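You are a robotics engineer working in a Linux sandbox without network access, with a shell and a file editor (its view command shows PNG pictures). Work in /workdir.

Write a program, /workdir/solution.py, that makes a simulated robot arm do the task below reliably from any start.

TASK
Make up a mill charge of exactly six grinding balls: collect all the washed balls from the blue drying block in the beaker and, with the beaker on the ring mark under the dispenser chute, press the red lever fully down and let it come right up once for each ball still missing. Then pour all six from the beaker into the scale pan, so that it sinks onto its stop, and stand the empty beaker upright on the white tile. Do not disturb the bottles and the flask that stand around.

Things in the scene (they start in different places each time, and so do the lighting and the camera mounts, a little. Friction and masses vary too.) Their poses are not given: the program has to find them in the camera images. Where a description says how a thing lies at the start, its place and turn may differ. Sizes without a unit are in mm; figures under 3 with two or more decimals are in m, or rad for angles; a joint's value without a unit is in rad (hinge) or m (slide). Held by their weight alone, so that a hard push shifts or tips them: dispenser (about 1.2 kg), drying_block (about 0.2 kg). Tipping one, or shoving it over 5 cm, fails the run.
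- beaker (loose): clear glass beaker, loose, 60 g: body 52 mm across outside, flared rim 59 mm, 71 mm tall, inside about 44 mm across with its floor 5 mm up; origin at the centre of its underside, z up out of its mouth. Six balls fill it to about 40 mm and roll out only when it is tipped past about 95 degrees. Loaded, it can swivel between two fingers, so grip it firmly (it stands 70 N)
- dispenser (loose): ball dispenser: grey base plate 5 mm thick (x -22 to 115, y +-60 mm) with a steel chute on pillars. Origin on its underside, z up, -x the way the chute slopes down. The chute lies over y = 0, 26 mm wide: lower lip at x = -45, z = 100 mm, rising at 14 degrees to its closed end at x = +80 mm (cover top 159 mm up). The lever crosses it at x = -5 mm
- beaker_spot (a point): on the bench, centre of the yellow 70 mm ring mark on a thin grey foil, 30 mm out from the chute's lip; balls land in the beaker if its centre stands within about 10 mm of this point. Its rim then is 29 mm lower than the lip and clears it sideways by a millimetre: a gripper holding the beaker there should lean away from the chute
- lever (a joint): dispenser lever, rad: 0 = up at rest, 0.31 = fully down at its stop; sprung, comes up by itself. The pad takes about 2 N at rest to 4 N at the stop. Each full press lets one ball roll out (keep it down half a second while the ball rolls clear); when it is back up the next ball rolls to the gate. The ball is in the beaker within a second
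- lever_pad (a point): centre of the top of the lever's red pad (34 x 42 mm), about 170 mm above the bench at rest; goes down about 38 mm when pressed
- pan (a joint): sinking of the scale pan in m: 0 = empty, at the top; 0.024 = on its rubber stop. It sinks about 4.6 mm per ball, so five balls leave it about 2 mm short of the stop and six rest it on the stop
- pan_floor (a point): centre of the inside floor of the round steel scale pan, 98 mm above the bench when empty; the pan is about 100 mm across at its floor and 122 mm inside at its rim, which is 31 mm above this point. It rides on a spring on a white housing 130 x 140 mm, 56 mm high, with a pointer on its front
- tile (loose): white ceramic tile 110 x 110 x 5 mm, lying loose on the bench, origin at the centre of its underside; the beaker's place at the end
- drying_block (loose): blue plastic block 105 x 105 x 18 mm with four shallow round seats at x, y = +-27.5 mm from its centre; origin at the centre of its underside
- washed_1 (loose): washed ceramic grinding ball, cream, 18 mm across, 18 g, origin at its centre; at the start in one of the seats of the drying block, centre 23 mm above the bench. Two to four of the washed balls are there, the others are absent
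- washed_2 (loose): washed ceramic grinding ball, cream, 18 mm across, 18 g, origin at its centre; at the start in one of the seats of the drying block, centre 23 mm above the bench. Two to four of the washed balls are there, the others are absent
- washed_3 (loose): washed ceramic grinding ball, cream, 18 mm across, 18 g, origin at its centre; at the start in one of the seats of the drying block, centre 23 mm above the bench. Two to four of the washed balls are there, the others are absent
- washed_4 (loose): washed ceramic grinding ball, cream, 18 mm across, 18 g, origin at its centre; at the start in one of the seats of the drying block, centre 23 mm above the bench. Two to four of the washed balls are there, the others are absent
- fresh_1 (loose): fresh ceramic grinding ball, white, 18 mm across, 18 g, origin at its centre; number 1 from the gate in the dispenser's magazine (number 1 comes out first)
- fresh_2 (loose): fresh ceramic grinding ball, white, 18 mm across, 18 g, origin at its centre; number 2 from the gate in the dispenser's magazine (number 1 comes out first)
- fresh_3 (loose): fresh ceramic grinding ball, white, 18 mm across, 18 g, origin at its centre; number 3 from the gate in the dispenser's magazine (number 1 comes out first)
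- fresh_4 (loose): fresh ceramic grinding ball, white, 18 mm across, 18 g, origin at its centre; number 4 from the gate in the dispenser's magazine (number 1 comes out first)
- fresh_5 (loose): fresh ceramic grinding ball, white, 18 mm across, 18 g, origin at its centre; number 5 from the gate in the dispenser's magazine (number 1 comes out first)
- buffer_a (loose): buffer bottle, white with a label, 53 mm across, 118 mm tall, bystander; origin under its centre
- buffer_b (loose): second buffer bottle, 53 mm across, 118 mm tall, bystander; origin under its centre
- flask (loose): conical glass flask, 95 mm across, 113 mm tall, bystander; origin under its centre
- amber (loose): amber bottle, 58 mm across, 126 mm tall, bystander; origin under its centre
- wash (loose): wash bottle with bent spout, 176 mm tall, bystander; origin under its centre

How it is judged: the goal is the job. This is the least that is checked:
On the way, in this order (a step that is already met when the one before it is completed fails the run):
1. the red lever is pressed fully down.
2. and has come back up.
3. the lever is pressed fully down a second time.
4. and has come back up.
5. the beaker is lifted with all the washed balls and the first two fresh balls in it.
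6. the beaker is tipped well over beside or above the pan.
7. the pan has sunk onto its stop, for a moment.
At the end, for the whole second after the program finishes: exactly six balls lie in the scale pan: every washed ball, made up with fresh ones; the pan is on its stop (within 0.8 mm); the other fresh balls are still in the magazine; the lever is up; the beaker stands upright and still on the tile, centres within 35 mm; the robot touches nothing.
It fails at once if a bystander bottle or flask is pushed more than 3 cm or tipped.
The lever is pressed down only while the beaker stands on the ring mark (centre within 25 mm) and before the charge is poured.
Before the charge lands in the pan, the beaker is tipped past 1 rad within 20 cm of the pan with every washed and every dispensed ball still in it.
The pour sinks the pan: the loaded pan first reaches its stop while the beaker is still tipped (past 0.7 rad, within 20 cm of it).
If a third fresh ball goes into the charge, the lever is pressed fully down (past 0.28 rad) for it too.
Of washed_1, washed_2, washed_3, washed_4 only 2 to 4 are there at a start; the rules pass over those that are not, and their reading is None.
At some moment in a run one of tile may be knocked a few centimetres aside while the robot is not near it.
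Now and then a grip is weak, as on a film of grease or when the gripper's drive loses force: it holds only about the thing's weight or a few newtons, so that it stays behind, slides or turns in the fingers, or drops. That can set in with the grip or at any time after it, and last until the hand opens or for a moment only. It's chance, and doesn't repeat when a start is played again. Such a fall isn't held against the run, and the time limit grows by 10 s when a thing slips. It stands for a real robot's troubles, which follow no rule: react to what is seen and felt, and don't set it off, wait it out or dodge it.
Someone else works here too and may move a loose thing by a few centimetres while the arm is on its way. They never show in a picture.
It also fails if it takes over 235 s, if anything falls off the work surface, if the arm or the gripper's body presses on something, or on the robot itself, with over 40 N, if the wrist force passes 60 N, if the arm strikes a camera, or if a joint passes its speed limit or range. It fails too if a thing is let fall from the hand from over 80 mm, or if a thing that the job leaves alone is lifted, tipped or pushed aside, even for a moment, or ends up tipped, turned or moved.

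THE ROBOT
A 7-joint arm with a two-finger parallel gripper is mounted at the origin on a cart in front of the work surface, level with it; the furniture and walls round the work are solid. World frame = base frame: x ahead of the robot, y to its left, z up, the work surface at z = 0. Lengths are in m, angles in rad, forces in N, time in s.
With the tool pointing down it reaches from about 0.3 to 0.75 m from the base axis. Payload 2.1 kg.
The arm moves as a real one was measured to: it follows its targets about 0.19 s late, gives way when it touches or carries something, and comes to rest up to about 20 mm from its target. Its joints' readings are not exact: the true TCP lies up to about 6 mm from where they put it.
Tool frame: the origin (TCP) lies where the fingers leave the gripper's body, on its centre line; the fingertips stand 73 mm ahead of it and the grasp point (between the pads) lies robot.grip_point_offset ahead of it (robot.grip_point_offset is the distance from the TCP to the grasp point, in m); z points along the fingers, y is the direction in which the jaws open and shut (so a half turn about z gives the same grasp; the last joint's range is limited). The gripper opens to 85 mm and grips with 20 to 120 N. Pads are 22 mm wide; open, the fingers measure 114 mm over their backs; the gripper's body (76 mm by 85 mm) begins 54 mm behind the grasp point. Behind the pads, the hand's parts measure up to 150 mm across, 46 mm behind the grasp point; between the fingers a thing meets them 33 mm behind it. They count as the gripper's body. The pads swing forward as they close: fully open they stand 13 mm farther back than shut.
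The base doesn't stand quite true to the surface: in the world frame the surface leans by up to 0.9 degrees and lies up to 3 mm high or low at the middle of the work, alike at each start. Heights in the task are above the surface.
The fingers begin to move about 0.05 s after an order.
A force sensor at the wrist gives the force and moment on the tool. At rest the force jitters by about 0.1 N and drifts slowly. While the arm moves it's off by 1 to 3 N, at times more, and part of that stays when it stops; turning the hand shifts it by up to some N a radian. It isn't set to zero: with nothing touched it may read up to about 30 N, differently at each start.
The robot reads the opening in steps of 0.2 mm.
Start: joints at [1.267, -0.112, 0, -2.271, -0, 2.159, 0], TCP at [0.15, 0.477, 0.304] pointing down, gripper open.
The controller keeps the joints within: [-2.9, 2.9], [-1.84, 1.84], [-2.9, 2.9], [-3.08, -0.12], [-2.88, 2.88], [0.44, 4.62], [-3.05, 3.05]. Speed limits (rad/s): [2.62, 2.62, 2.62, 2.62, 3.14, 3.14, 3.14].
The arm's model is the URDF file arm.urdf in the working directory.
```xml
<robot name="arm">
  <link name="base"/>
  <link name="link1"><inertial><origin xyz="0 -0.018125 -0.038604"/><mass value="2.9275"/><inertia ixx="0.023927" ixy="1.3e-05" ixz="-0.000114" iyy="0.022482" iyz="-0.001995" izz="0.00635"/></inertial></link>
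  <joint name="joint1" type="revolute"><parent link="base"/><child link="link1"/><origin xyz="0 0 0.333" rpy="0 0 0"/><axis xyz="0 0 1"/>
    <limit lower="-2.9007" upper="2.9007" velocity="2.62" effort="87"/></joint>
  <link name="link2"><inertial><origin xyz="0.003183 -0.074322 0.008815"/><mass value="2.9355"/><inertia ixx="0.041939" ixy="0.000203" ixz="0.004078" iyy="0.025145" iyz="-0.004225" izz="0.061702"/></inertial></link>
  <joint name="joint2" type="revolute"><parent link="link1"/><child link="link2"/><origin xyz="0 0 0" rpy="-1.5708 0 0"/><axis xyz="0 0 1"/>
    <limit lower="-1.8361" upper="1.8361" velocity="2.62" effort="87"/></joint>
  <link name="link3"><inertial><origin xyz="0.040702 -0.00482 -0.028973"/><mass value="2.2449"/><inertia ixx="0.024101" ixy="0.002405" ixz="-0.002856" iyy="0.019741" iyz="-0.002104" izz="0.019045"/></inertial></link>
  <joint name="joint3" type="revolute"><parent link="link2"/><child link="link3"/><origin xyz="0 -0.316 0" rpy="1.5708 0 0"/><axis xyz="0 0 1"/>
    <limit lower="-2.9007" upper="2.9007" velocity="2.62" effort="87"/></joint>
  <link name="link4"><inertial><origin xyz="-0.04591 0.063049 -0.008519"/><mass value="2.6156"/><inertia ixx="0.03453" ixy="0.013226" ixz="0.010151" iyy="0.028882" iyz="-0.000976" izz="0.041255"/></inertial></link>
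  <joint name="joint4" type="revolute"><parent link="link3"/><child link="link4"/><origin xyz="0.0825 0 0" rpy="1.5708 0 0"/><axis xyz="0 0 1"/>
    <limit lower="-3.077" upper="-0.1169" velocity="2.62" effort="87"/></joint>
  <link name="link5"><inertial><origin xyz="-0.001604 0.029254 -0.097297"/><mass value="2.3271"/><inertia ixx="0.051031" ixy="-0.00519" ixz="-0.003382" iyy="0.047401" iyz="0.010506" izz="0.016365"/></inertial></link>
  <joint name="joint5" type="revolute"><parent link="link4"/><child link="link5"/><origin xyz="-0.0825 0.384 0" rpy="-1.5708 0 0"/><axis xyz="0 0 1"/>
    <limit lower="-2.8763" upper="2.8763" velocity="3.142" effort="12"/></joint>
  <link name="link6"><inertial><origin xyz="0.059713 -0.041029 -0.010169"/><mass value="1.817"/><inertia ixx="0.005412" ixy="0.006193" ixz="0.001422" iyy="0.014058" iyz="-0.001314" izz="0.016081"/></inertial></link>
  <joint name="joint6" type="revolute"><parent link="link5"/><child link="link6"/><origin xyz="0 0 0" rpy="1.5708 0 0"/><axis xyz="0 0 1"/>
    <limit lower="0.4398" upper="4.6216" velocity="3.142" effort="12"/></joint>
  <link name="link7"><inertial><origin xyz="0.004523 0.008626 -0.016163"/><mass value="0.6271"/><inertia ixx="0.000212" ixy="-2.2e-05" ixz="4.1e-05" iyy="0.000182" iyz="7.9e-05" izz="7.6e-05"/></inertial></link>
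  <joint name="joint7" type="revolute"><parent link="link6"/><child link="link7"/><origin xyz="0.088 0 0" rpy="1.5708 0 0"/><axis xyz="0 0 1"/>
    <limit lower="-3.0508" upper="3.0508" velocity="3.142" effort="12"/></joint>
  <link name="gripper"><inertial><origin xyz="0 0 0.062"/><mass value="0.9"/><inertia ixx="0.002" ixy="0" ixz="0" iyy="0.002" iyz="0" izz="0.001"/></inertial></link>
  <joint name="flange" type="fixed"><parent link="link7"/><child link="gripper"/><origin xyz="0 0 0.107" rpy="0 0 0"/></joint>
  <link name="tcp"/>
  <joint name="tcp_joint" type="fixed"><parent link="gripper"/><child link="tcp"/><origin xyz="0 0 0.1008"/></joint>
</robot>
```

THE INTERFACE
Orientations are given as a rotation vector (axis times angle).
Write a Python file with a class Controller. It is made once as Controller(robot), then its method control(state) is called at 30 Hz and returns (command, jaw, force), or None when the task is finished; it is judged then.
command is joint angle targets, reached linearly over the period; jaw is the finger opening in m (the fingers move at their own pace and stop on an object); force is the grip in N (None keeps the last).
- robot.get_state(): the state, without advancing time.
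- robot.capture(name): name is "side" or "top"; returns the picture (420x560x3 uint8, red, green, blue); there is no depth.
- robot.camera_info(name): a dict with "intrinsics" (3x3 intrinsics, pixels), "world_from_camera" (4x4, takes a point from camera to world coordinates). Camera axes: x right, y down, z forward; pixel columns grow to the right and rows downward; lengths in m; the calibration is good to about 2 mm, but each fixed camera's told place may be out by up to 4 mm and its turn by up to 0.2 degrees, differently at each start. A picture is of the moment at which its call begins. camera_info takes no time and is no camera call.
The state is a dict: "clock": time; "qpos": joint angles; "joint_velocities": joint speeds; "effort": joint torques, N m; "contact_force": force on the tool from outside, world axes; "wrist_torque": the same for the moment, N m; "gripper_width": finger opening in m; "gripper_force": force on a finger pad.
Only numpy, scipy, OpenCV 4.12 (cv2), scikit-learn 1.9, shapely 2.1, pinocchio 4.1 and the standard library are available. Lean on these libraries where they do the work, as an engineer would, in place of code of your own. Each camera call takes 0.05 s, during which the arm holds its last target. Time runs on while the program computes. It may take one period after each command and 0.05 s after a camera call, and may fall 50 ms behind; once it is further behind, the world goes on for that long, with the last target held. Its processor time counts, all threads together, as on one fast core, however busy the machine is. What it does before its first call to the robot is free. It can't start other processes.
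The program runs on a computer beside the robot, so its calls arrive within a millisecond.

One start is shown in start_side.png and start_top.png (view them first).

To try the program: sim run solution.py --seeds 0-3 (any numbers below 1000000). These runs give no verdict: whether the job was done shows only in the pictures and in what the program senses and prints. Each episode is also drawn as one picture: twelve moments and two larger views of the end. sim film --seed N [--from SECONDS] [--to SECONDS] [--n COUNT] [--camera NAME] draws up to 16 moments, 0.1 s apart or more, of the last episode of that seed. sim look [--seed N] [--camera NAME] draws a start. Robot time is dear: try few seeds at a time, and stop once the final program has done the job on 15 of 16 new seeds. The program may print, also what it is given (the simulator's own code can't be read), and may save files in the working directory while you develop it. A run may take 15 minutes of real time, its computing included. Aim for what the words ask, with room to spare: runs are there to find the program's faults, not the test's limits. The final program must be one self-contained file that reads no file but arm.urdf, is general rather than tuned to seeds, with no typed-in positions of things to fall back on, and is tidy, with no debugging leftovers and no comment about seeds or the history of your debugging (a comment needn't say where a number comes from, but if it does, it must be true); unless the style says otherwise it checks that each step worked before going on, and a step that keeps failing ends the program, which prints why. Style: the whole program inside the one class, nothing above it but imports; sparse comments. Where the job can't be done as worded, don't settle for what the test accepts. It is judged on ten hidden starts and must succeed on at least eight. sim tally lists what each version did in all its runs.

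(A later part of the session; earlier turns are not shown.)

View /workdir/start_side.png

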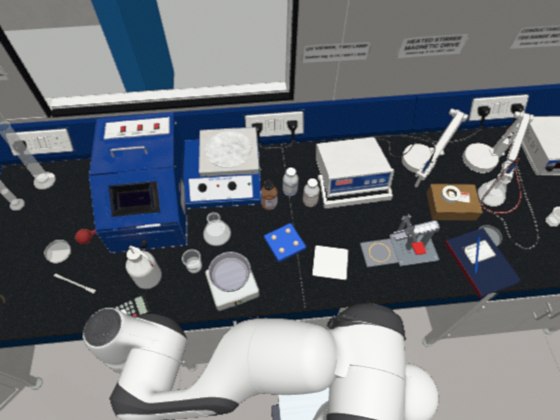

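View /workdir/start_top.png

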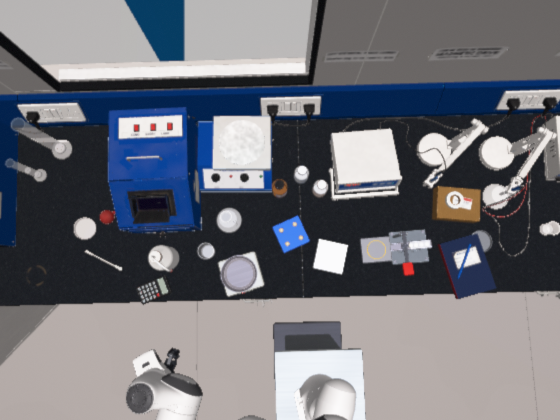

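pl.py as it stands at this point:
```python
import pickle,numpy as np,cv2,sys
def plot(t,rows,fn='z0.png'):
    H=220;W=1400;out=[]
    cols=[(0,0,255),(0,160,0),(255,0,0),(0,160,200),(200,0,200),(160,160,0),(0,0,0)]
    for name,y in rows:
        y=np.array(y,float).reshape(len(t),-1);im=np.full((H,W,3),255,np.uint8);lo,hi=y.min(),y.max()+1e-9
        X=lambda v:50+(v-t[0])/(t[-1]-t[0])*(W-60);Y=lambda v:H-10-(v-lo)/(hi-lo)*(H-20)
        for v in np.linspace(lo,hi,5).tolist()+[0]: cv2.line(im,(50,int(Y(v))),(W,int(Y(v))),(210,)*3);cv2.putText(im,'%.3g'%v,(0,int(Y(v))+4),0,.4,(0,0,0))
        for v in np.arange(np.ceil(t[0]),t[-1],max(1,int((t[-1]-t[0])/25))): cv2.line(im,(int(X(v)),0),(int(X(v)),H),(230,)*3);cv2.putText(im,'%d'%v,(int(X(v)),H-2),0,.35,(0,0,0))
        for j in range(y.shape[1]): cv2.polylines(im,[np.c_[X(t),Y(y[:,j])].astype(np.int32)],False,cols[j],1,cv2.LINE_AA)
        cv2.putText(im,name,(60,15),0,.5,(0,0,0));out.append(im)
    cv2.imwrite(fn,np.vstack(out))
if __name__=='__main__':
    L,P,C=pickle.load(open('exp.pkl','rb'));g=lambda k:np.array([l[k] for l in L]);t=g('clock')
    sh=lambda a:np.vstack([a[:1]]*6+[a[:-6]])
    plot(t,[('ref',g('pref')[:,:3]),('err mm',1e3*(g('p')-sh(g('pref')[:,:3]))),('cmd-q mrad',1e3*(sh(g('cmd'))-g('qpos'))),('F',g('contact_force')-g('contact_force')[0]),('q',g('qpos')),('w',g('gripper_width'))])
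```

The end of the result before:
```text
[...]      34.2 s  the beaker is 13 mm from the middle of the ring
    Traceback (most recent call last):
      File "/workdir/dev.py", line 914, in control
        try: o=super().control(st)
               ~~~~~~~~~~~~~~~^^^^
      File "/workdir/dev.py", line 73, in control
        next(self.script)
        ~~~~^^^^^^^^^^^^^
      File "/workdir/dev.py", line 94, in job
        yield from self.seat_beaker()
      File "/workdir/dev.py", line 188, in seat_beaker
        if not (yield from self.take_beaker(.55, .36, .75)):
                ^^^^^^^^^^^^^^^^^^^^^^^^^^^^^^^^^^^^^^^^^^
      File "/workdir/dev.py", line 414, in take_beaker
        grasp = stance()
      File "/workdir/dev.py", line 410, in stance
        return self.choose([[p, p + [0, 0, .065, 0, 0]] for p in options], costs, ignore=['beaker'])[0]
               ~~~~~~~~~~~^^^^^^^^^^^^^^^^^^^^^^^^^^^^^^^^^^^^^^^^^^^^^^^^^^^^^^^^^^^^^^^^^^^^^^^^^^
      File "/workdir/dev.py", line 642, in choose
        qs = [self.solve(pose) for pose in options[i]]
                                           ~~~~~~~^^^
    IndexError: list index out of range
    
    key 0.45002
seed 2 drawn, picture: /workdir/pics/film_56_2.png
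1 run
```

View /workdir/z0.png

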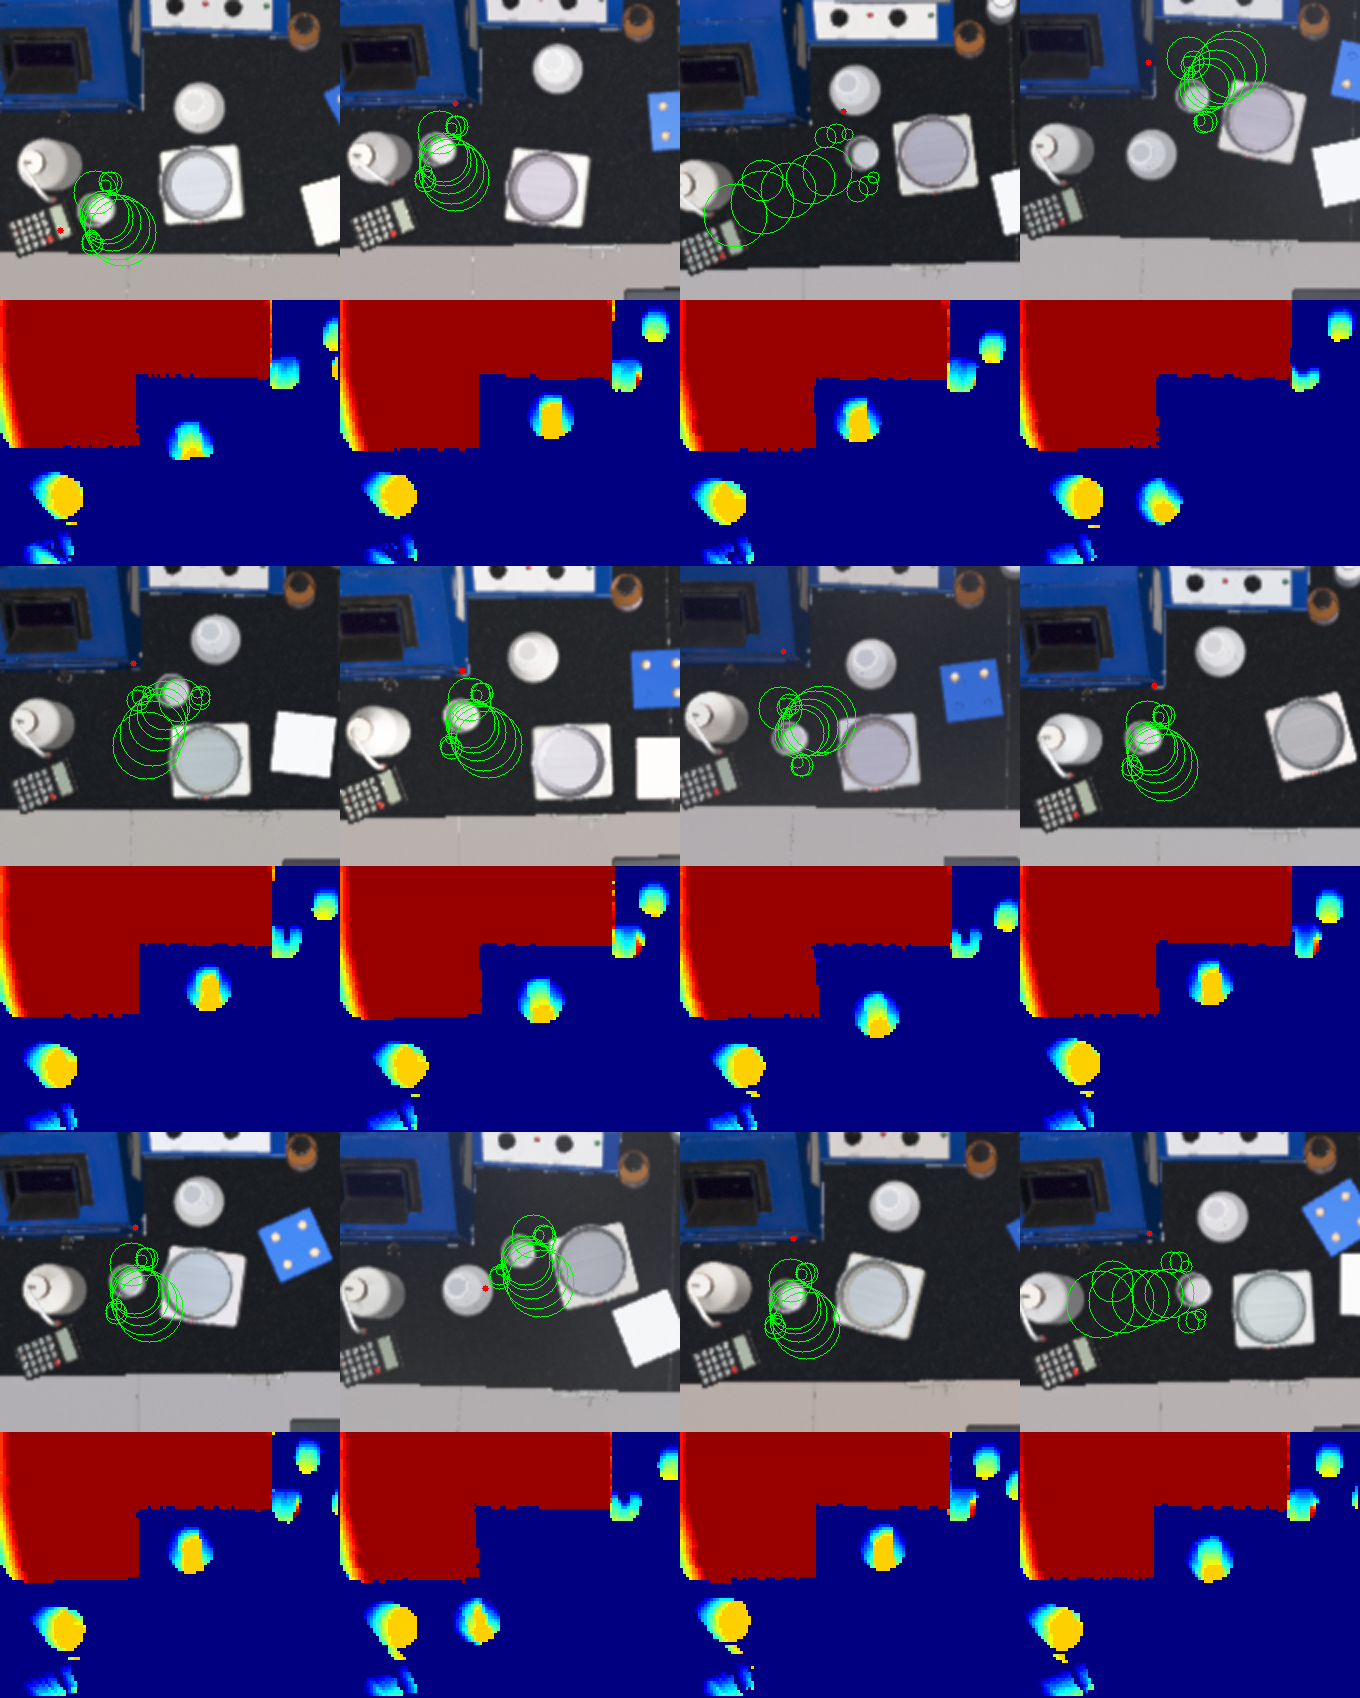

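```bash
cd /workdir; cat > ins.py <<'E'
import sys,pickle,glob,os,numpy as np,cv2
from pl import plot
np.set_printoptions(precision=4,suppress=True,linewidth=170)
key=sys.argv[1];D=pickle.load(open(f'runs/{key}.pkl','rb'));t0,t1=(float(sys.argv[2]),float(sys.argv[3])) if len(sys.argv)>3 else (0,999)
L=[l for l in D['log'] if t0<=l['clock']<=t1];g=lambda k:np.array([l[k] for l in L]);t=g('clock')
sh=lambda a:np.vstack([a[:1]]*3+[a[:-3]])
plot(t,[('ref',g('pref')[:,:3]),('ang',g('pref')[:,3:]),('err mm',np.clip(1e3*(g('p')-sh(g('pref')[:,:3])),-10,10)),('F',g('contact_force')-g('contact_force')[0]),('w',np.c_[1e3*g('gripper_width'),g('gripper_force')])])
if 'v' in sys.argv:
  prev=None
  for l in L:
    s='/'.join(l['step'][1:4])
    if s!=prev: print('%.1f'%l['clock'],s,l['p'],l['pref'][3:],'w%.4f b%.4f'%(l['gripper_width'],l['bench']))
    prev=s
if 't' in sys.argv:
  for x in D['tr']:
    if t0<=x[0]<=t1: print('%.1f'%x[0],x[1],x[2],x[4] and (x[4][0],round(float(x[4][1]),2),(1e3*(x[4][0]-x[3])).round()),np.round(x[5],2))
P=[p for p in D['pics'] if t0<=p['t']<=t1][:18];ims=[];name=os.environ.get('N','beaker')
for p in P:
  for n in('top','side'):
    if name not in p['things']: continue
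    u=p['cams'][n]@np.r_[p['things'][name][:2],.03,1];u=(u[:2]/u[2]).astype(int)
    z=cv2.resize(p['im'][n][u[1]-28:u[1]+28,u[0]-28:u[0]+28,::-1],None,fx=4,fy=4,interpolation=cv2.INTER_CUBIC);cv2.putText(z,'%.1f'%p['t'],(2,14),0,.5,(0,255,0));ims.append(z)
ims+=[ims[0]*0]*(-len(ims)%6)
cv2.imwrite('z1.png',np.vstack([np.hstack(ims[k:k+6]) for k in range(0,len(ims),6)]))
E
python ins.py 0.45002 0 99 v t
```

View /workdir/z1.png

```text
0.0 calibrate/go/move [0.1495 0.4769 0.2477] [1.2669 0.0001] w0.0853 b0.0000
3.1 calibrate/wait [0.4807 0.4354 0.248 ] [-0.836  1.05 ] w0.0401 b0.0000
3.3 calibrate/go/move [0.48   0.4357 0.2468] [-0.836   1.0498] w0.0401 b0.0000
5.1 calibrate/wait [0.4778 0.4312 0.2481] [-0.836 -1.05 ] w0.0401 b0.0000
5.3 calibrate/go/move [0.4779 0.4316 0.2496] [-0.8361 -1.05  ] w0.0401 b0.0000
7.6 calibrate/wait [ 0.5607 -0.1676  0.2493] [-1.8601 -1.05  ] w0.0401 b0.0000
7.8 calibrate/go/move [ 0.561  -0.1667  0.2494] [-1.8601 -1.0498] w0.0401 b0.0000
9.6 calibrate/wait [ 0.5604 -0.1672  0.2476] [-1.8601  1.05  ] w0.0401 b0.0000
9.8 calibrate [ 0.5615 -0.1675  0.2494] [-1.8601  1.05  ] w0.0401 b0.0000
10.1 find/wait [ 0.5589 -0.1645  0.2451] [-1.8601  1.05  ] w0.0401 b0.0000
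10.3 find/step_aside/go [ 0.5605 -0.166   0.2478] [-1.8601  1.0499] w0.0401 b0.0000
11.7 find/step_aside/wait [ 0.4558 -0.1658  0.2419] [-1.8601  0.    ] w0.0401 b0.0000
11.8 seat_beaker/take_beaker/go [ 0.4562 -0.1655  0.241 ] [-1.86 -0.  ] w0.0401 b0.0000
16.0 seat_beaker/take_beaker/find [0.4834 0.3991 0.1078] [ 2.8798 -0.55  ] w0.0801 b0.0000
17.7 seat_beaker/take_beaker/go [0.4217 0.4338 0.14  ] [ 2.8797 -0.0001] w0.0801 b0.0000
19.0 seat_beaker/take_beaker/find [0.5005 0.3923 0.1093] [ 2.618 -0.55 ] w0.0801 b0.0000
20.6 seat_beaker/take_beaker/go [0.4386 0.4256 0.1406] [ 2.618  -0.0001] w0.0801 b0.0000
21.9 seat_beaker/take_beaker/move [0.501  0.3923 0.0983] [ 2.618 -0.55 ] w0.0801 b0.0000
23.1 seat_beaker/take_beaker/settle [0.5004 0.3922 0.0451] [ 2.618 -0.55 ] w0.0801 b0.0000
23.2 seat_beaker/take_beaker/close [0.5004 0.3922 0.0448] [ 2.618 -0.55 ] w0.0801 b0.0000
23.7 seat_beaker/lift_beaker/move [0.5008 0.3926 0.0461] [ 2.618 -0.55 ] w0.0500 b0.0000
24.6 seat_beaker/go/move [0.5    0.3918 0.1066] [ 2.618 -0.55 ] w0.0502 b0.0000
27.7 seat_beaker/find/wait [ 0.4797 -0.2196  0.0907] [ 1.7216 -0.55  ] w0.0502 b0.0000
27.8 seat_beaker/go/move [ 0.4804 -0.22    0.0918] [ 1.7213 -0.55  ] w0.0502 b0.0000
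28.2 seat_beaker/find/wait [ 0.4792 -0.221   0.0945] [ 1.7156 -0.55  ] w0.0502 b0.0000
28.3 seat_beaker/move [ 0.4787 -0.2214  0.0945] [ 1.7156 -0.55  ] w0.0502 b0.0000
29.1 seat_beaker/set_down/move [ 0.4756 -0.2297  0.0685] [ 1.7216 -0.55  ] w0.0491 b0.0000
29.6 seat_beaker/set_down/settle [ 0.4758 -0.2331  0.0571] [ 1.7216 -0.55  ] w0.0491 b0.0000
29.8 seat_beaker/set_down/touch [ 0.4758 -0.2333  0.0563] [ 1.7216 -0.55  ] w0.0491 b0.0000
31.0 seat_beaker/set_down/move [ 0.4773 -0.2335  0.0429] [ 1.7216 -0.55  ] w0.0491 b0.0000
31.3 seat_beaker/set_down/wait [ 0.477  -0.2333  0.0433] [ 1.7216 -0.55  ] w0.0491 b0.0000
31.8 seat_beaker/set_down/move [ 0.4768 -0.2332  0.0432] [ 1.7216 -0.55  ] w0.0801 b0.0000
32.5 seat_beaker/find/wait [ 0.4734 -0.2171  0.1166] [ 1.7216 -0.55  ] w0.0801 b0.0000
32.6 seat_beaker/find/step_aside [ 0.472  -0.2166  0.1167] [ 1.7216 -0.55  ] w0.0801 b0.0000
34.2  [ 0.3607 -0.1672  0.1418] [1.7216 0.    ] w0.0801 b0.0000
0.0 block True (array([ 0.5471, -0.1185, -0.112 ]), 0.61, array([-3., -1.,  0.])) [1. 1.]
0.0 tile True (array([0.5101, 0.066 , 0.242 ]), 0.72, array([-4., -1.,  6.])) [1. 1.]
0.0 dispenser True (array([ 0.4649, -0.3066, -1.72  ]), 0.63, array([-4., -4.,  6.])) [1. 1.]
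0.0 beaker True (array([0.4831, 0.3995, 0.    ]), 0.66, array([-4., -5.,  0.])) [1. 1.]
0.0 pan True (array([0.5386, 0.24  , 0.    ]), 0.61, array([-6., -2.,  0.])) [1. 1.]
10.3 block False None [0.44 0.  ]
11.8 block True (array([ 0.5466, -0.118 , -0.112 ]), 0.65, array([-0.,  0.,  0.])) [1.   0.41]
16.2 beaker False None [0.5 0. ]
17.7 beaker True (array([0.5001, 0.392 , 0.    ]), 0.65, array([17., -7.,  0.])) [1. 0.]
19.1 beaker False None [0.57 0.  ]
20.6 beaker True (array([ 0.4761, -0.233 ,  0.    ]), 0.65, array([ -24., -625.,    0.])) [0.99 0.  ]
27.8 dispenser True (array([ 0.4649, -0.3071, -1.726 ]), 0.49, array([ 0., -1., -6.])) [0.81 0.  ]
27.8 block False None [0.66 0.28]
27.8 tile True (array([0.5101, 0.066 , 0.242 ]), 0.72, array([ 0., -0.,  0.])) [1. 1.]
28.3 dispenser True (array([ 0.4649, -0.3071, -1.72  ]), 0.48, array([0., 0., 6.])) [0.81 0.  ]
28.3 block False None [0.66 0.31]
28.3 tile True (array([0.5101, 0.066 , 0.242 ]), 0.72, array([ 0., -0.,  0.])) [1. 1.]
32.6 beaker False None [0.39 0.  ]
32.6 dispenser True (array([ 0.4649, -0.3071, -1.726 ]), 0.47, array([ 0.,  0., -6.])) [0.83 0.  ]
34.2 beaker True (array([ 0.4786, -0.2455,  0.    ]), 0.44, array([  3., -12.,   0.])) [1. 0.]
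```

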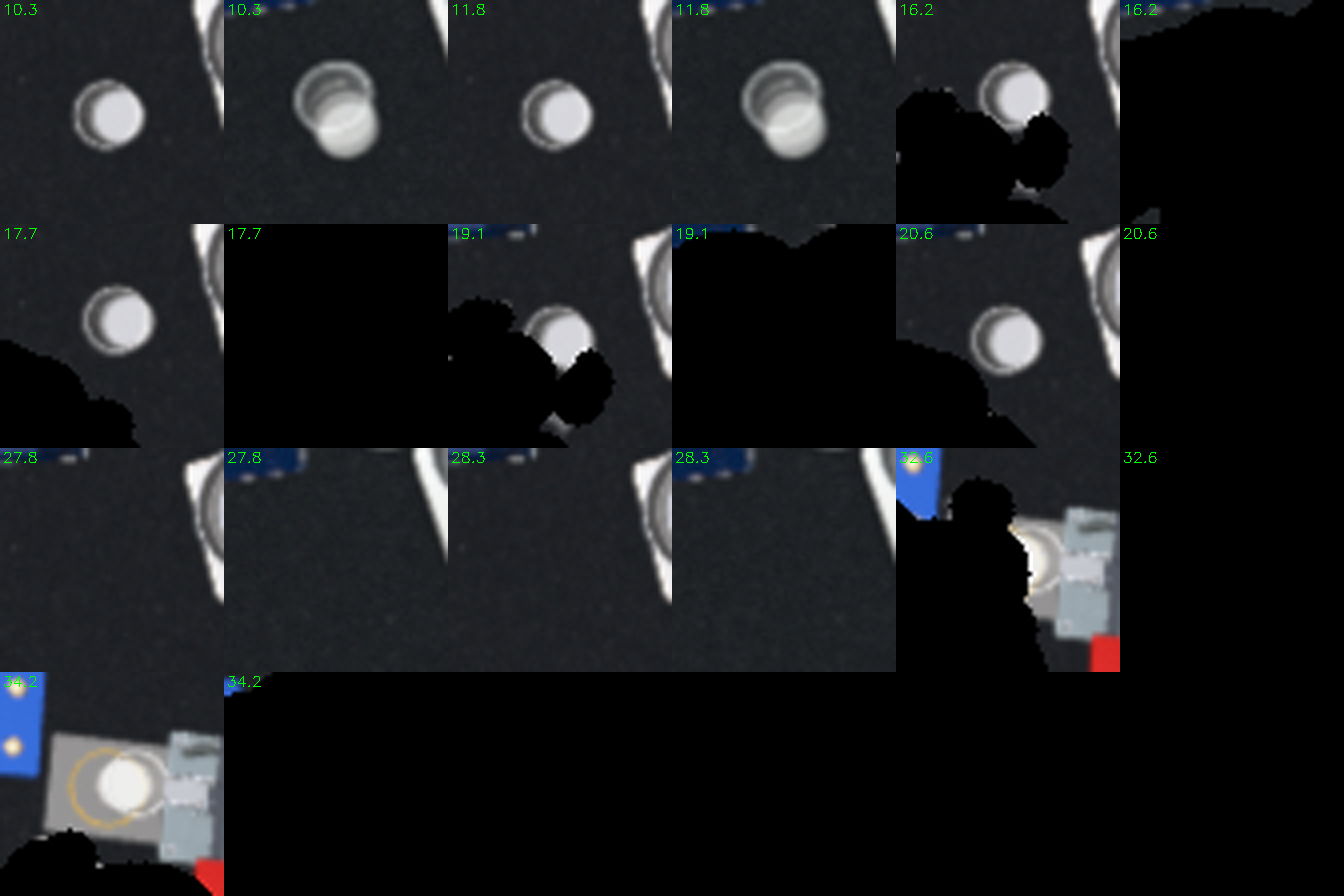

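```bash
cd /workdir; python ins.py 0.45002 22 33; sim film --seed 2 --from 23 --to 32 --n 12; python - <<'E'
import pickle,numpy as np
D=pickle.load(open('runs/0.45002.pkl','rb'))
for l in D['log']:
    if 23.2<l['clock']<23.8 or 28.4<l['clock']<29.3: print('%.2f'%l['clock'],l['p'].round(4),l['contact_force'].round(1),round(l['gripper_width'],4),round(l['gripper_force'],1))
E
```

View /workdir/z0.png

```text
picture: /workdir/pics/part_0_2.png
23.23 [0.5004 0.3922 0.0448] [ -1.5  -5.  -26.6] 0.0801 0.0
23.26 [0.5004 0.3922 0.0448] [ -1.5  -5.  -26.6] 0.0801 0.0
23.29 [0.5004 0.3922 0.0448] [ -1.4  -5.  -26.5] 0.0787 0.0
23.32 [0.5004 0.3922 0.0448] [ -1.6  -4.9 -26.7] 0.0744 0.0
23.36 [0.5004 0.3922 0.0448] [ -1.3  -5.  -26.5] 0.0697 0.0
23.39 [0.5004 0.3922 0.0449] [ -1.6  -4.8 -26.6] 0.0652 0.0
23.43 [0.5004 0.3921 0.0448] [ -1.6  -5.  -26.5] 0.0602 0.0
23.46 [0.5004 0.3922 0.0448] [ -1.8  -5.4 -26.2] 0.0555 0.2
23.49 [0.5004 0.3921 0.0448] [-6.2 -5.3 -7.5] 0.0505 37.9
23.52 [0.5007 0.3925 0.0457] [ -1.6  -5.1 -26.6] 0.05 58.1
23.56 [0.5008 0.3925 0.046 ] [ -1.2  -5.3 -26.8] 0.05 58.2
23.59 [0.5008 0.3926 0.0461] [ -1.3  -4.7 -26.6] 0.05 58.2
23.62 [0.5008 0.3926 0.0461] [ -1.5  -4.9 -27.5] 0.05 58.2
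23.66 [0.5008 0.3926 0.0461] [ -1.2  -5.  -27.1] 0.05 58.2
23.69 [0.5008 0.3926 0.0461] [ -2.3  -4.5 -27. ] 0.05 45.2
23.73 [0.5007 0.3927 0.0461] [ -1.6  -4.9 -27. ] 0.0498 28.5
23.76 [0.5007 0.3927 0.0461] [ -1.3  -4.7 -27.2] 0.0498 28.5
23.79 [0.5007 0.3926 0.0462] [ -1.7  -4.9 -27.4] 0.05 20.2
28.52 [ 0.4789 -0.2214  0.095 ] [ -0.4  -5.9 -27.3] 0.0502 13.3
28.55 [ 0.4789 -0.2215  0.095 ] [ -0.6  -6.  -27.2] 0.0502 13.3
28.58 [ 0.4789 -0.2215  0.0951] [ -0.4  -6.  -27.2] 0.0502 13.3
28.62 [ 0.4789 -0.2215  0.095 ] [ -0.   -6.  -26.9] 0.0502 13.3
28.65 [ 0.4788 -0.2215  0.0945] [ -0.   -6.1 -26.5] 0.0502 13.3
28.68 [ 0.4785 -0.2217  0.0936] [  0.4  -5.8 -26.6] 0.0502 13.3
28.72 [ 0.4782 -0.2219  0.0922] [  0.6  -6.1 -26.6] 0.0502 13.3
28.75 [ 0.4779 -0.2221  0.0904] [ -0.3  -5.7 -27.1] 0.0502 13.3
28.78 [ 0.4774 -0.2223  0.0883] [ -0.3  -5.6 -27.1] 0.0502 13.3
28.82 [ 0.477  -0.2225  0.0863] [ -0.2  -5.8 -27. ] 0.0502 13.3
28.85 [ 0.4767 -0.2228  0.0842] [ -0.7  -5.6 -27. ] 0.0502 13.3
28.88 [ 0.4763 -0.223   0.0821] [ -0.7  -5.2 -27.7] 0.0502 13.3
28.92 [ 0.4761 -0.2236  0.0802] [ -0.9  -5.2 -27.7] 0.0502 13.3
28.95 [ 0.4759 -0.2243  0.0783] [ -0.8  -5.6 -27.4] 0.0502 13.3
28.98 [ 0.4758 -0.2253  0.0766] [ -0.3  -5.6 -26.9] 0.0502 13.3
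29.02 [ 0.4757 -0.2262  0.0748] [ -0.4  -5.7 -27.6] 0.0502 13.5
29.05 [ 0.4756 -0.2272  0.0731] [ -0.1  -6.5 -27. ] 0.0502 13.8
29.08 [ 0.4756 -0.2282  0.0714] [ -0.3  -6.3 -27.6] 0.0502 13.9
29.12 [ 0.4756 -0.2291  0.0698] [ -0.4  -6.3 -27.9] 0.0502 13.5
29.15 [ 0.4756 -0.2297  0.0685] [ -0.6  -5.2 -27.3] 0.0491 56.6
29.18 [ 0.4759 -0.2298  0.0677] [ -0.8  -5.8 -27.5] 0.0491 61.4
29.22 [ 0.476  -0.2298  0.0672] [ -0.7  -6.3 -27.5] 0.0491 61.3
29.25 [ 0.4762 -0.2298  0.0671] [ -0.6  -6.  -27.2] 0.0491 61.3
29.28 [ 0.4763 -0.2298  0.0671] [ -0.8  -5.9 -27. ] 0.0491 61.4
```

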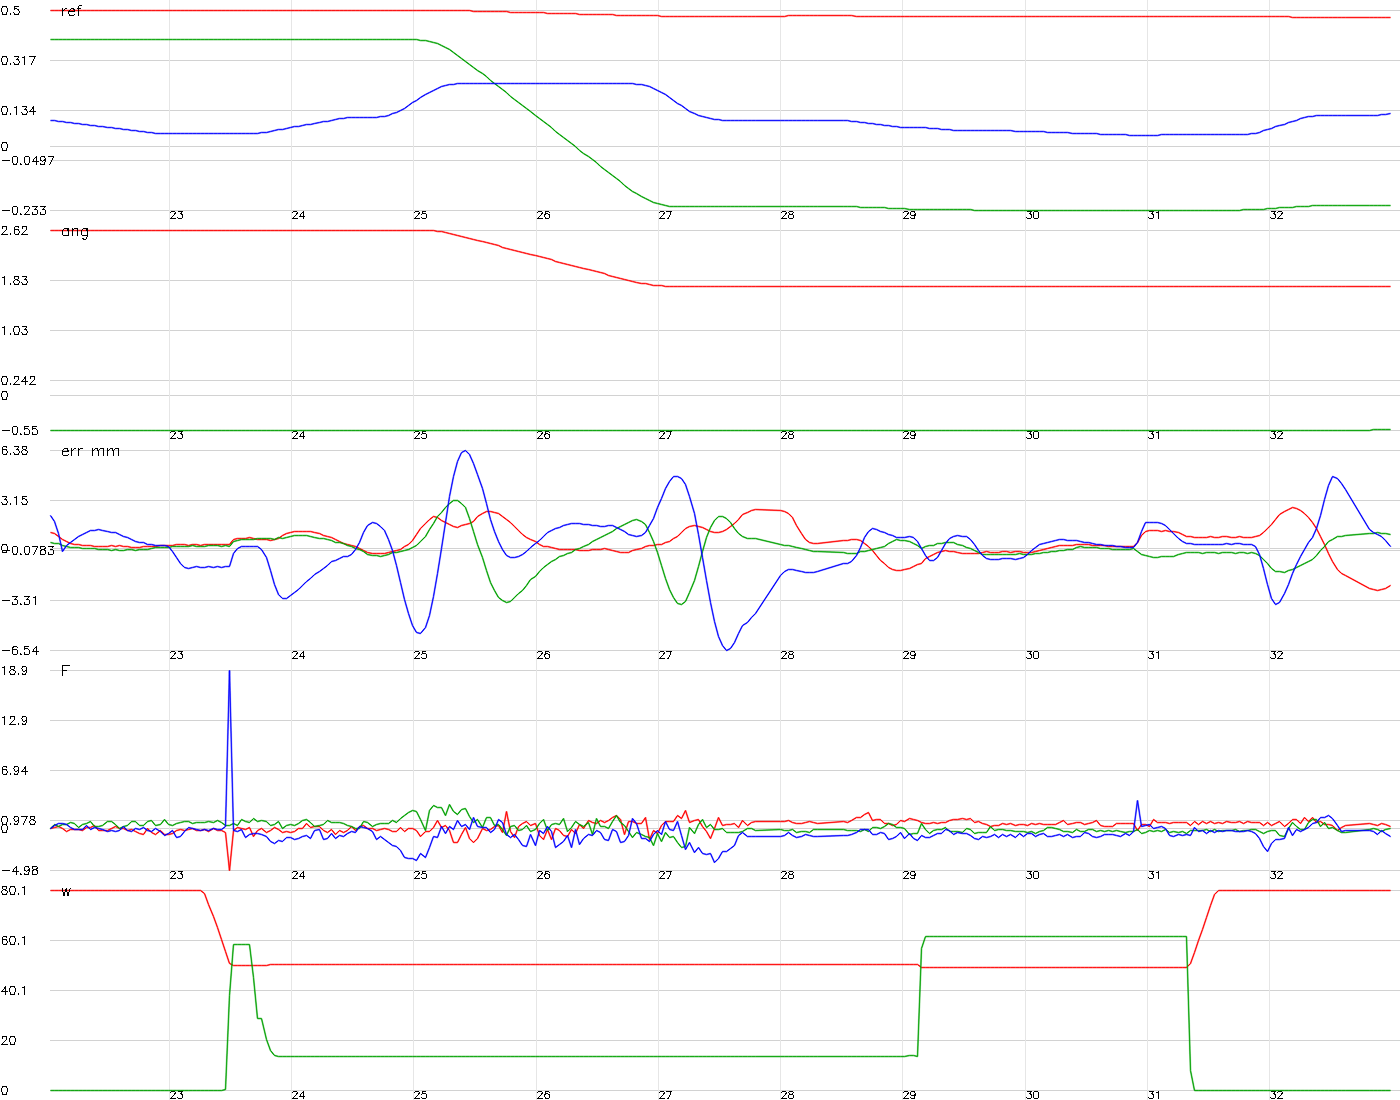

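View /workdir/pics/part_0_2.png

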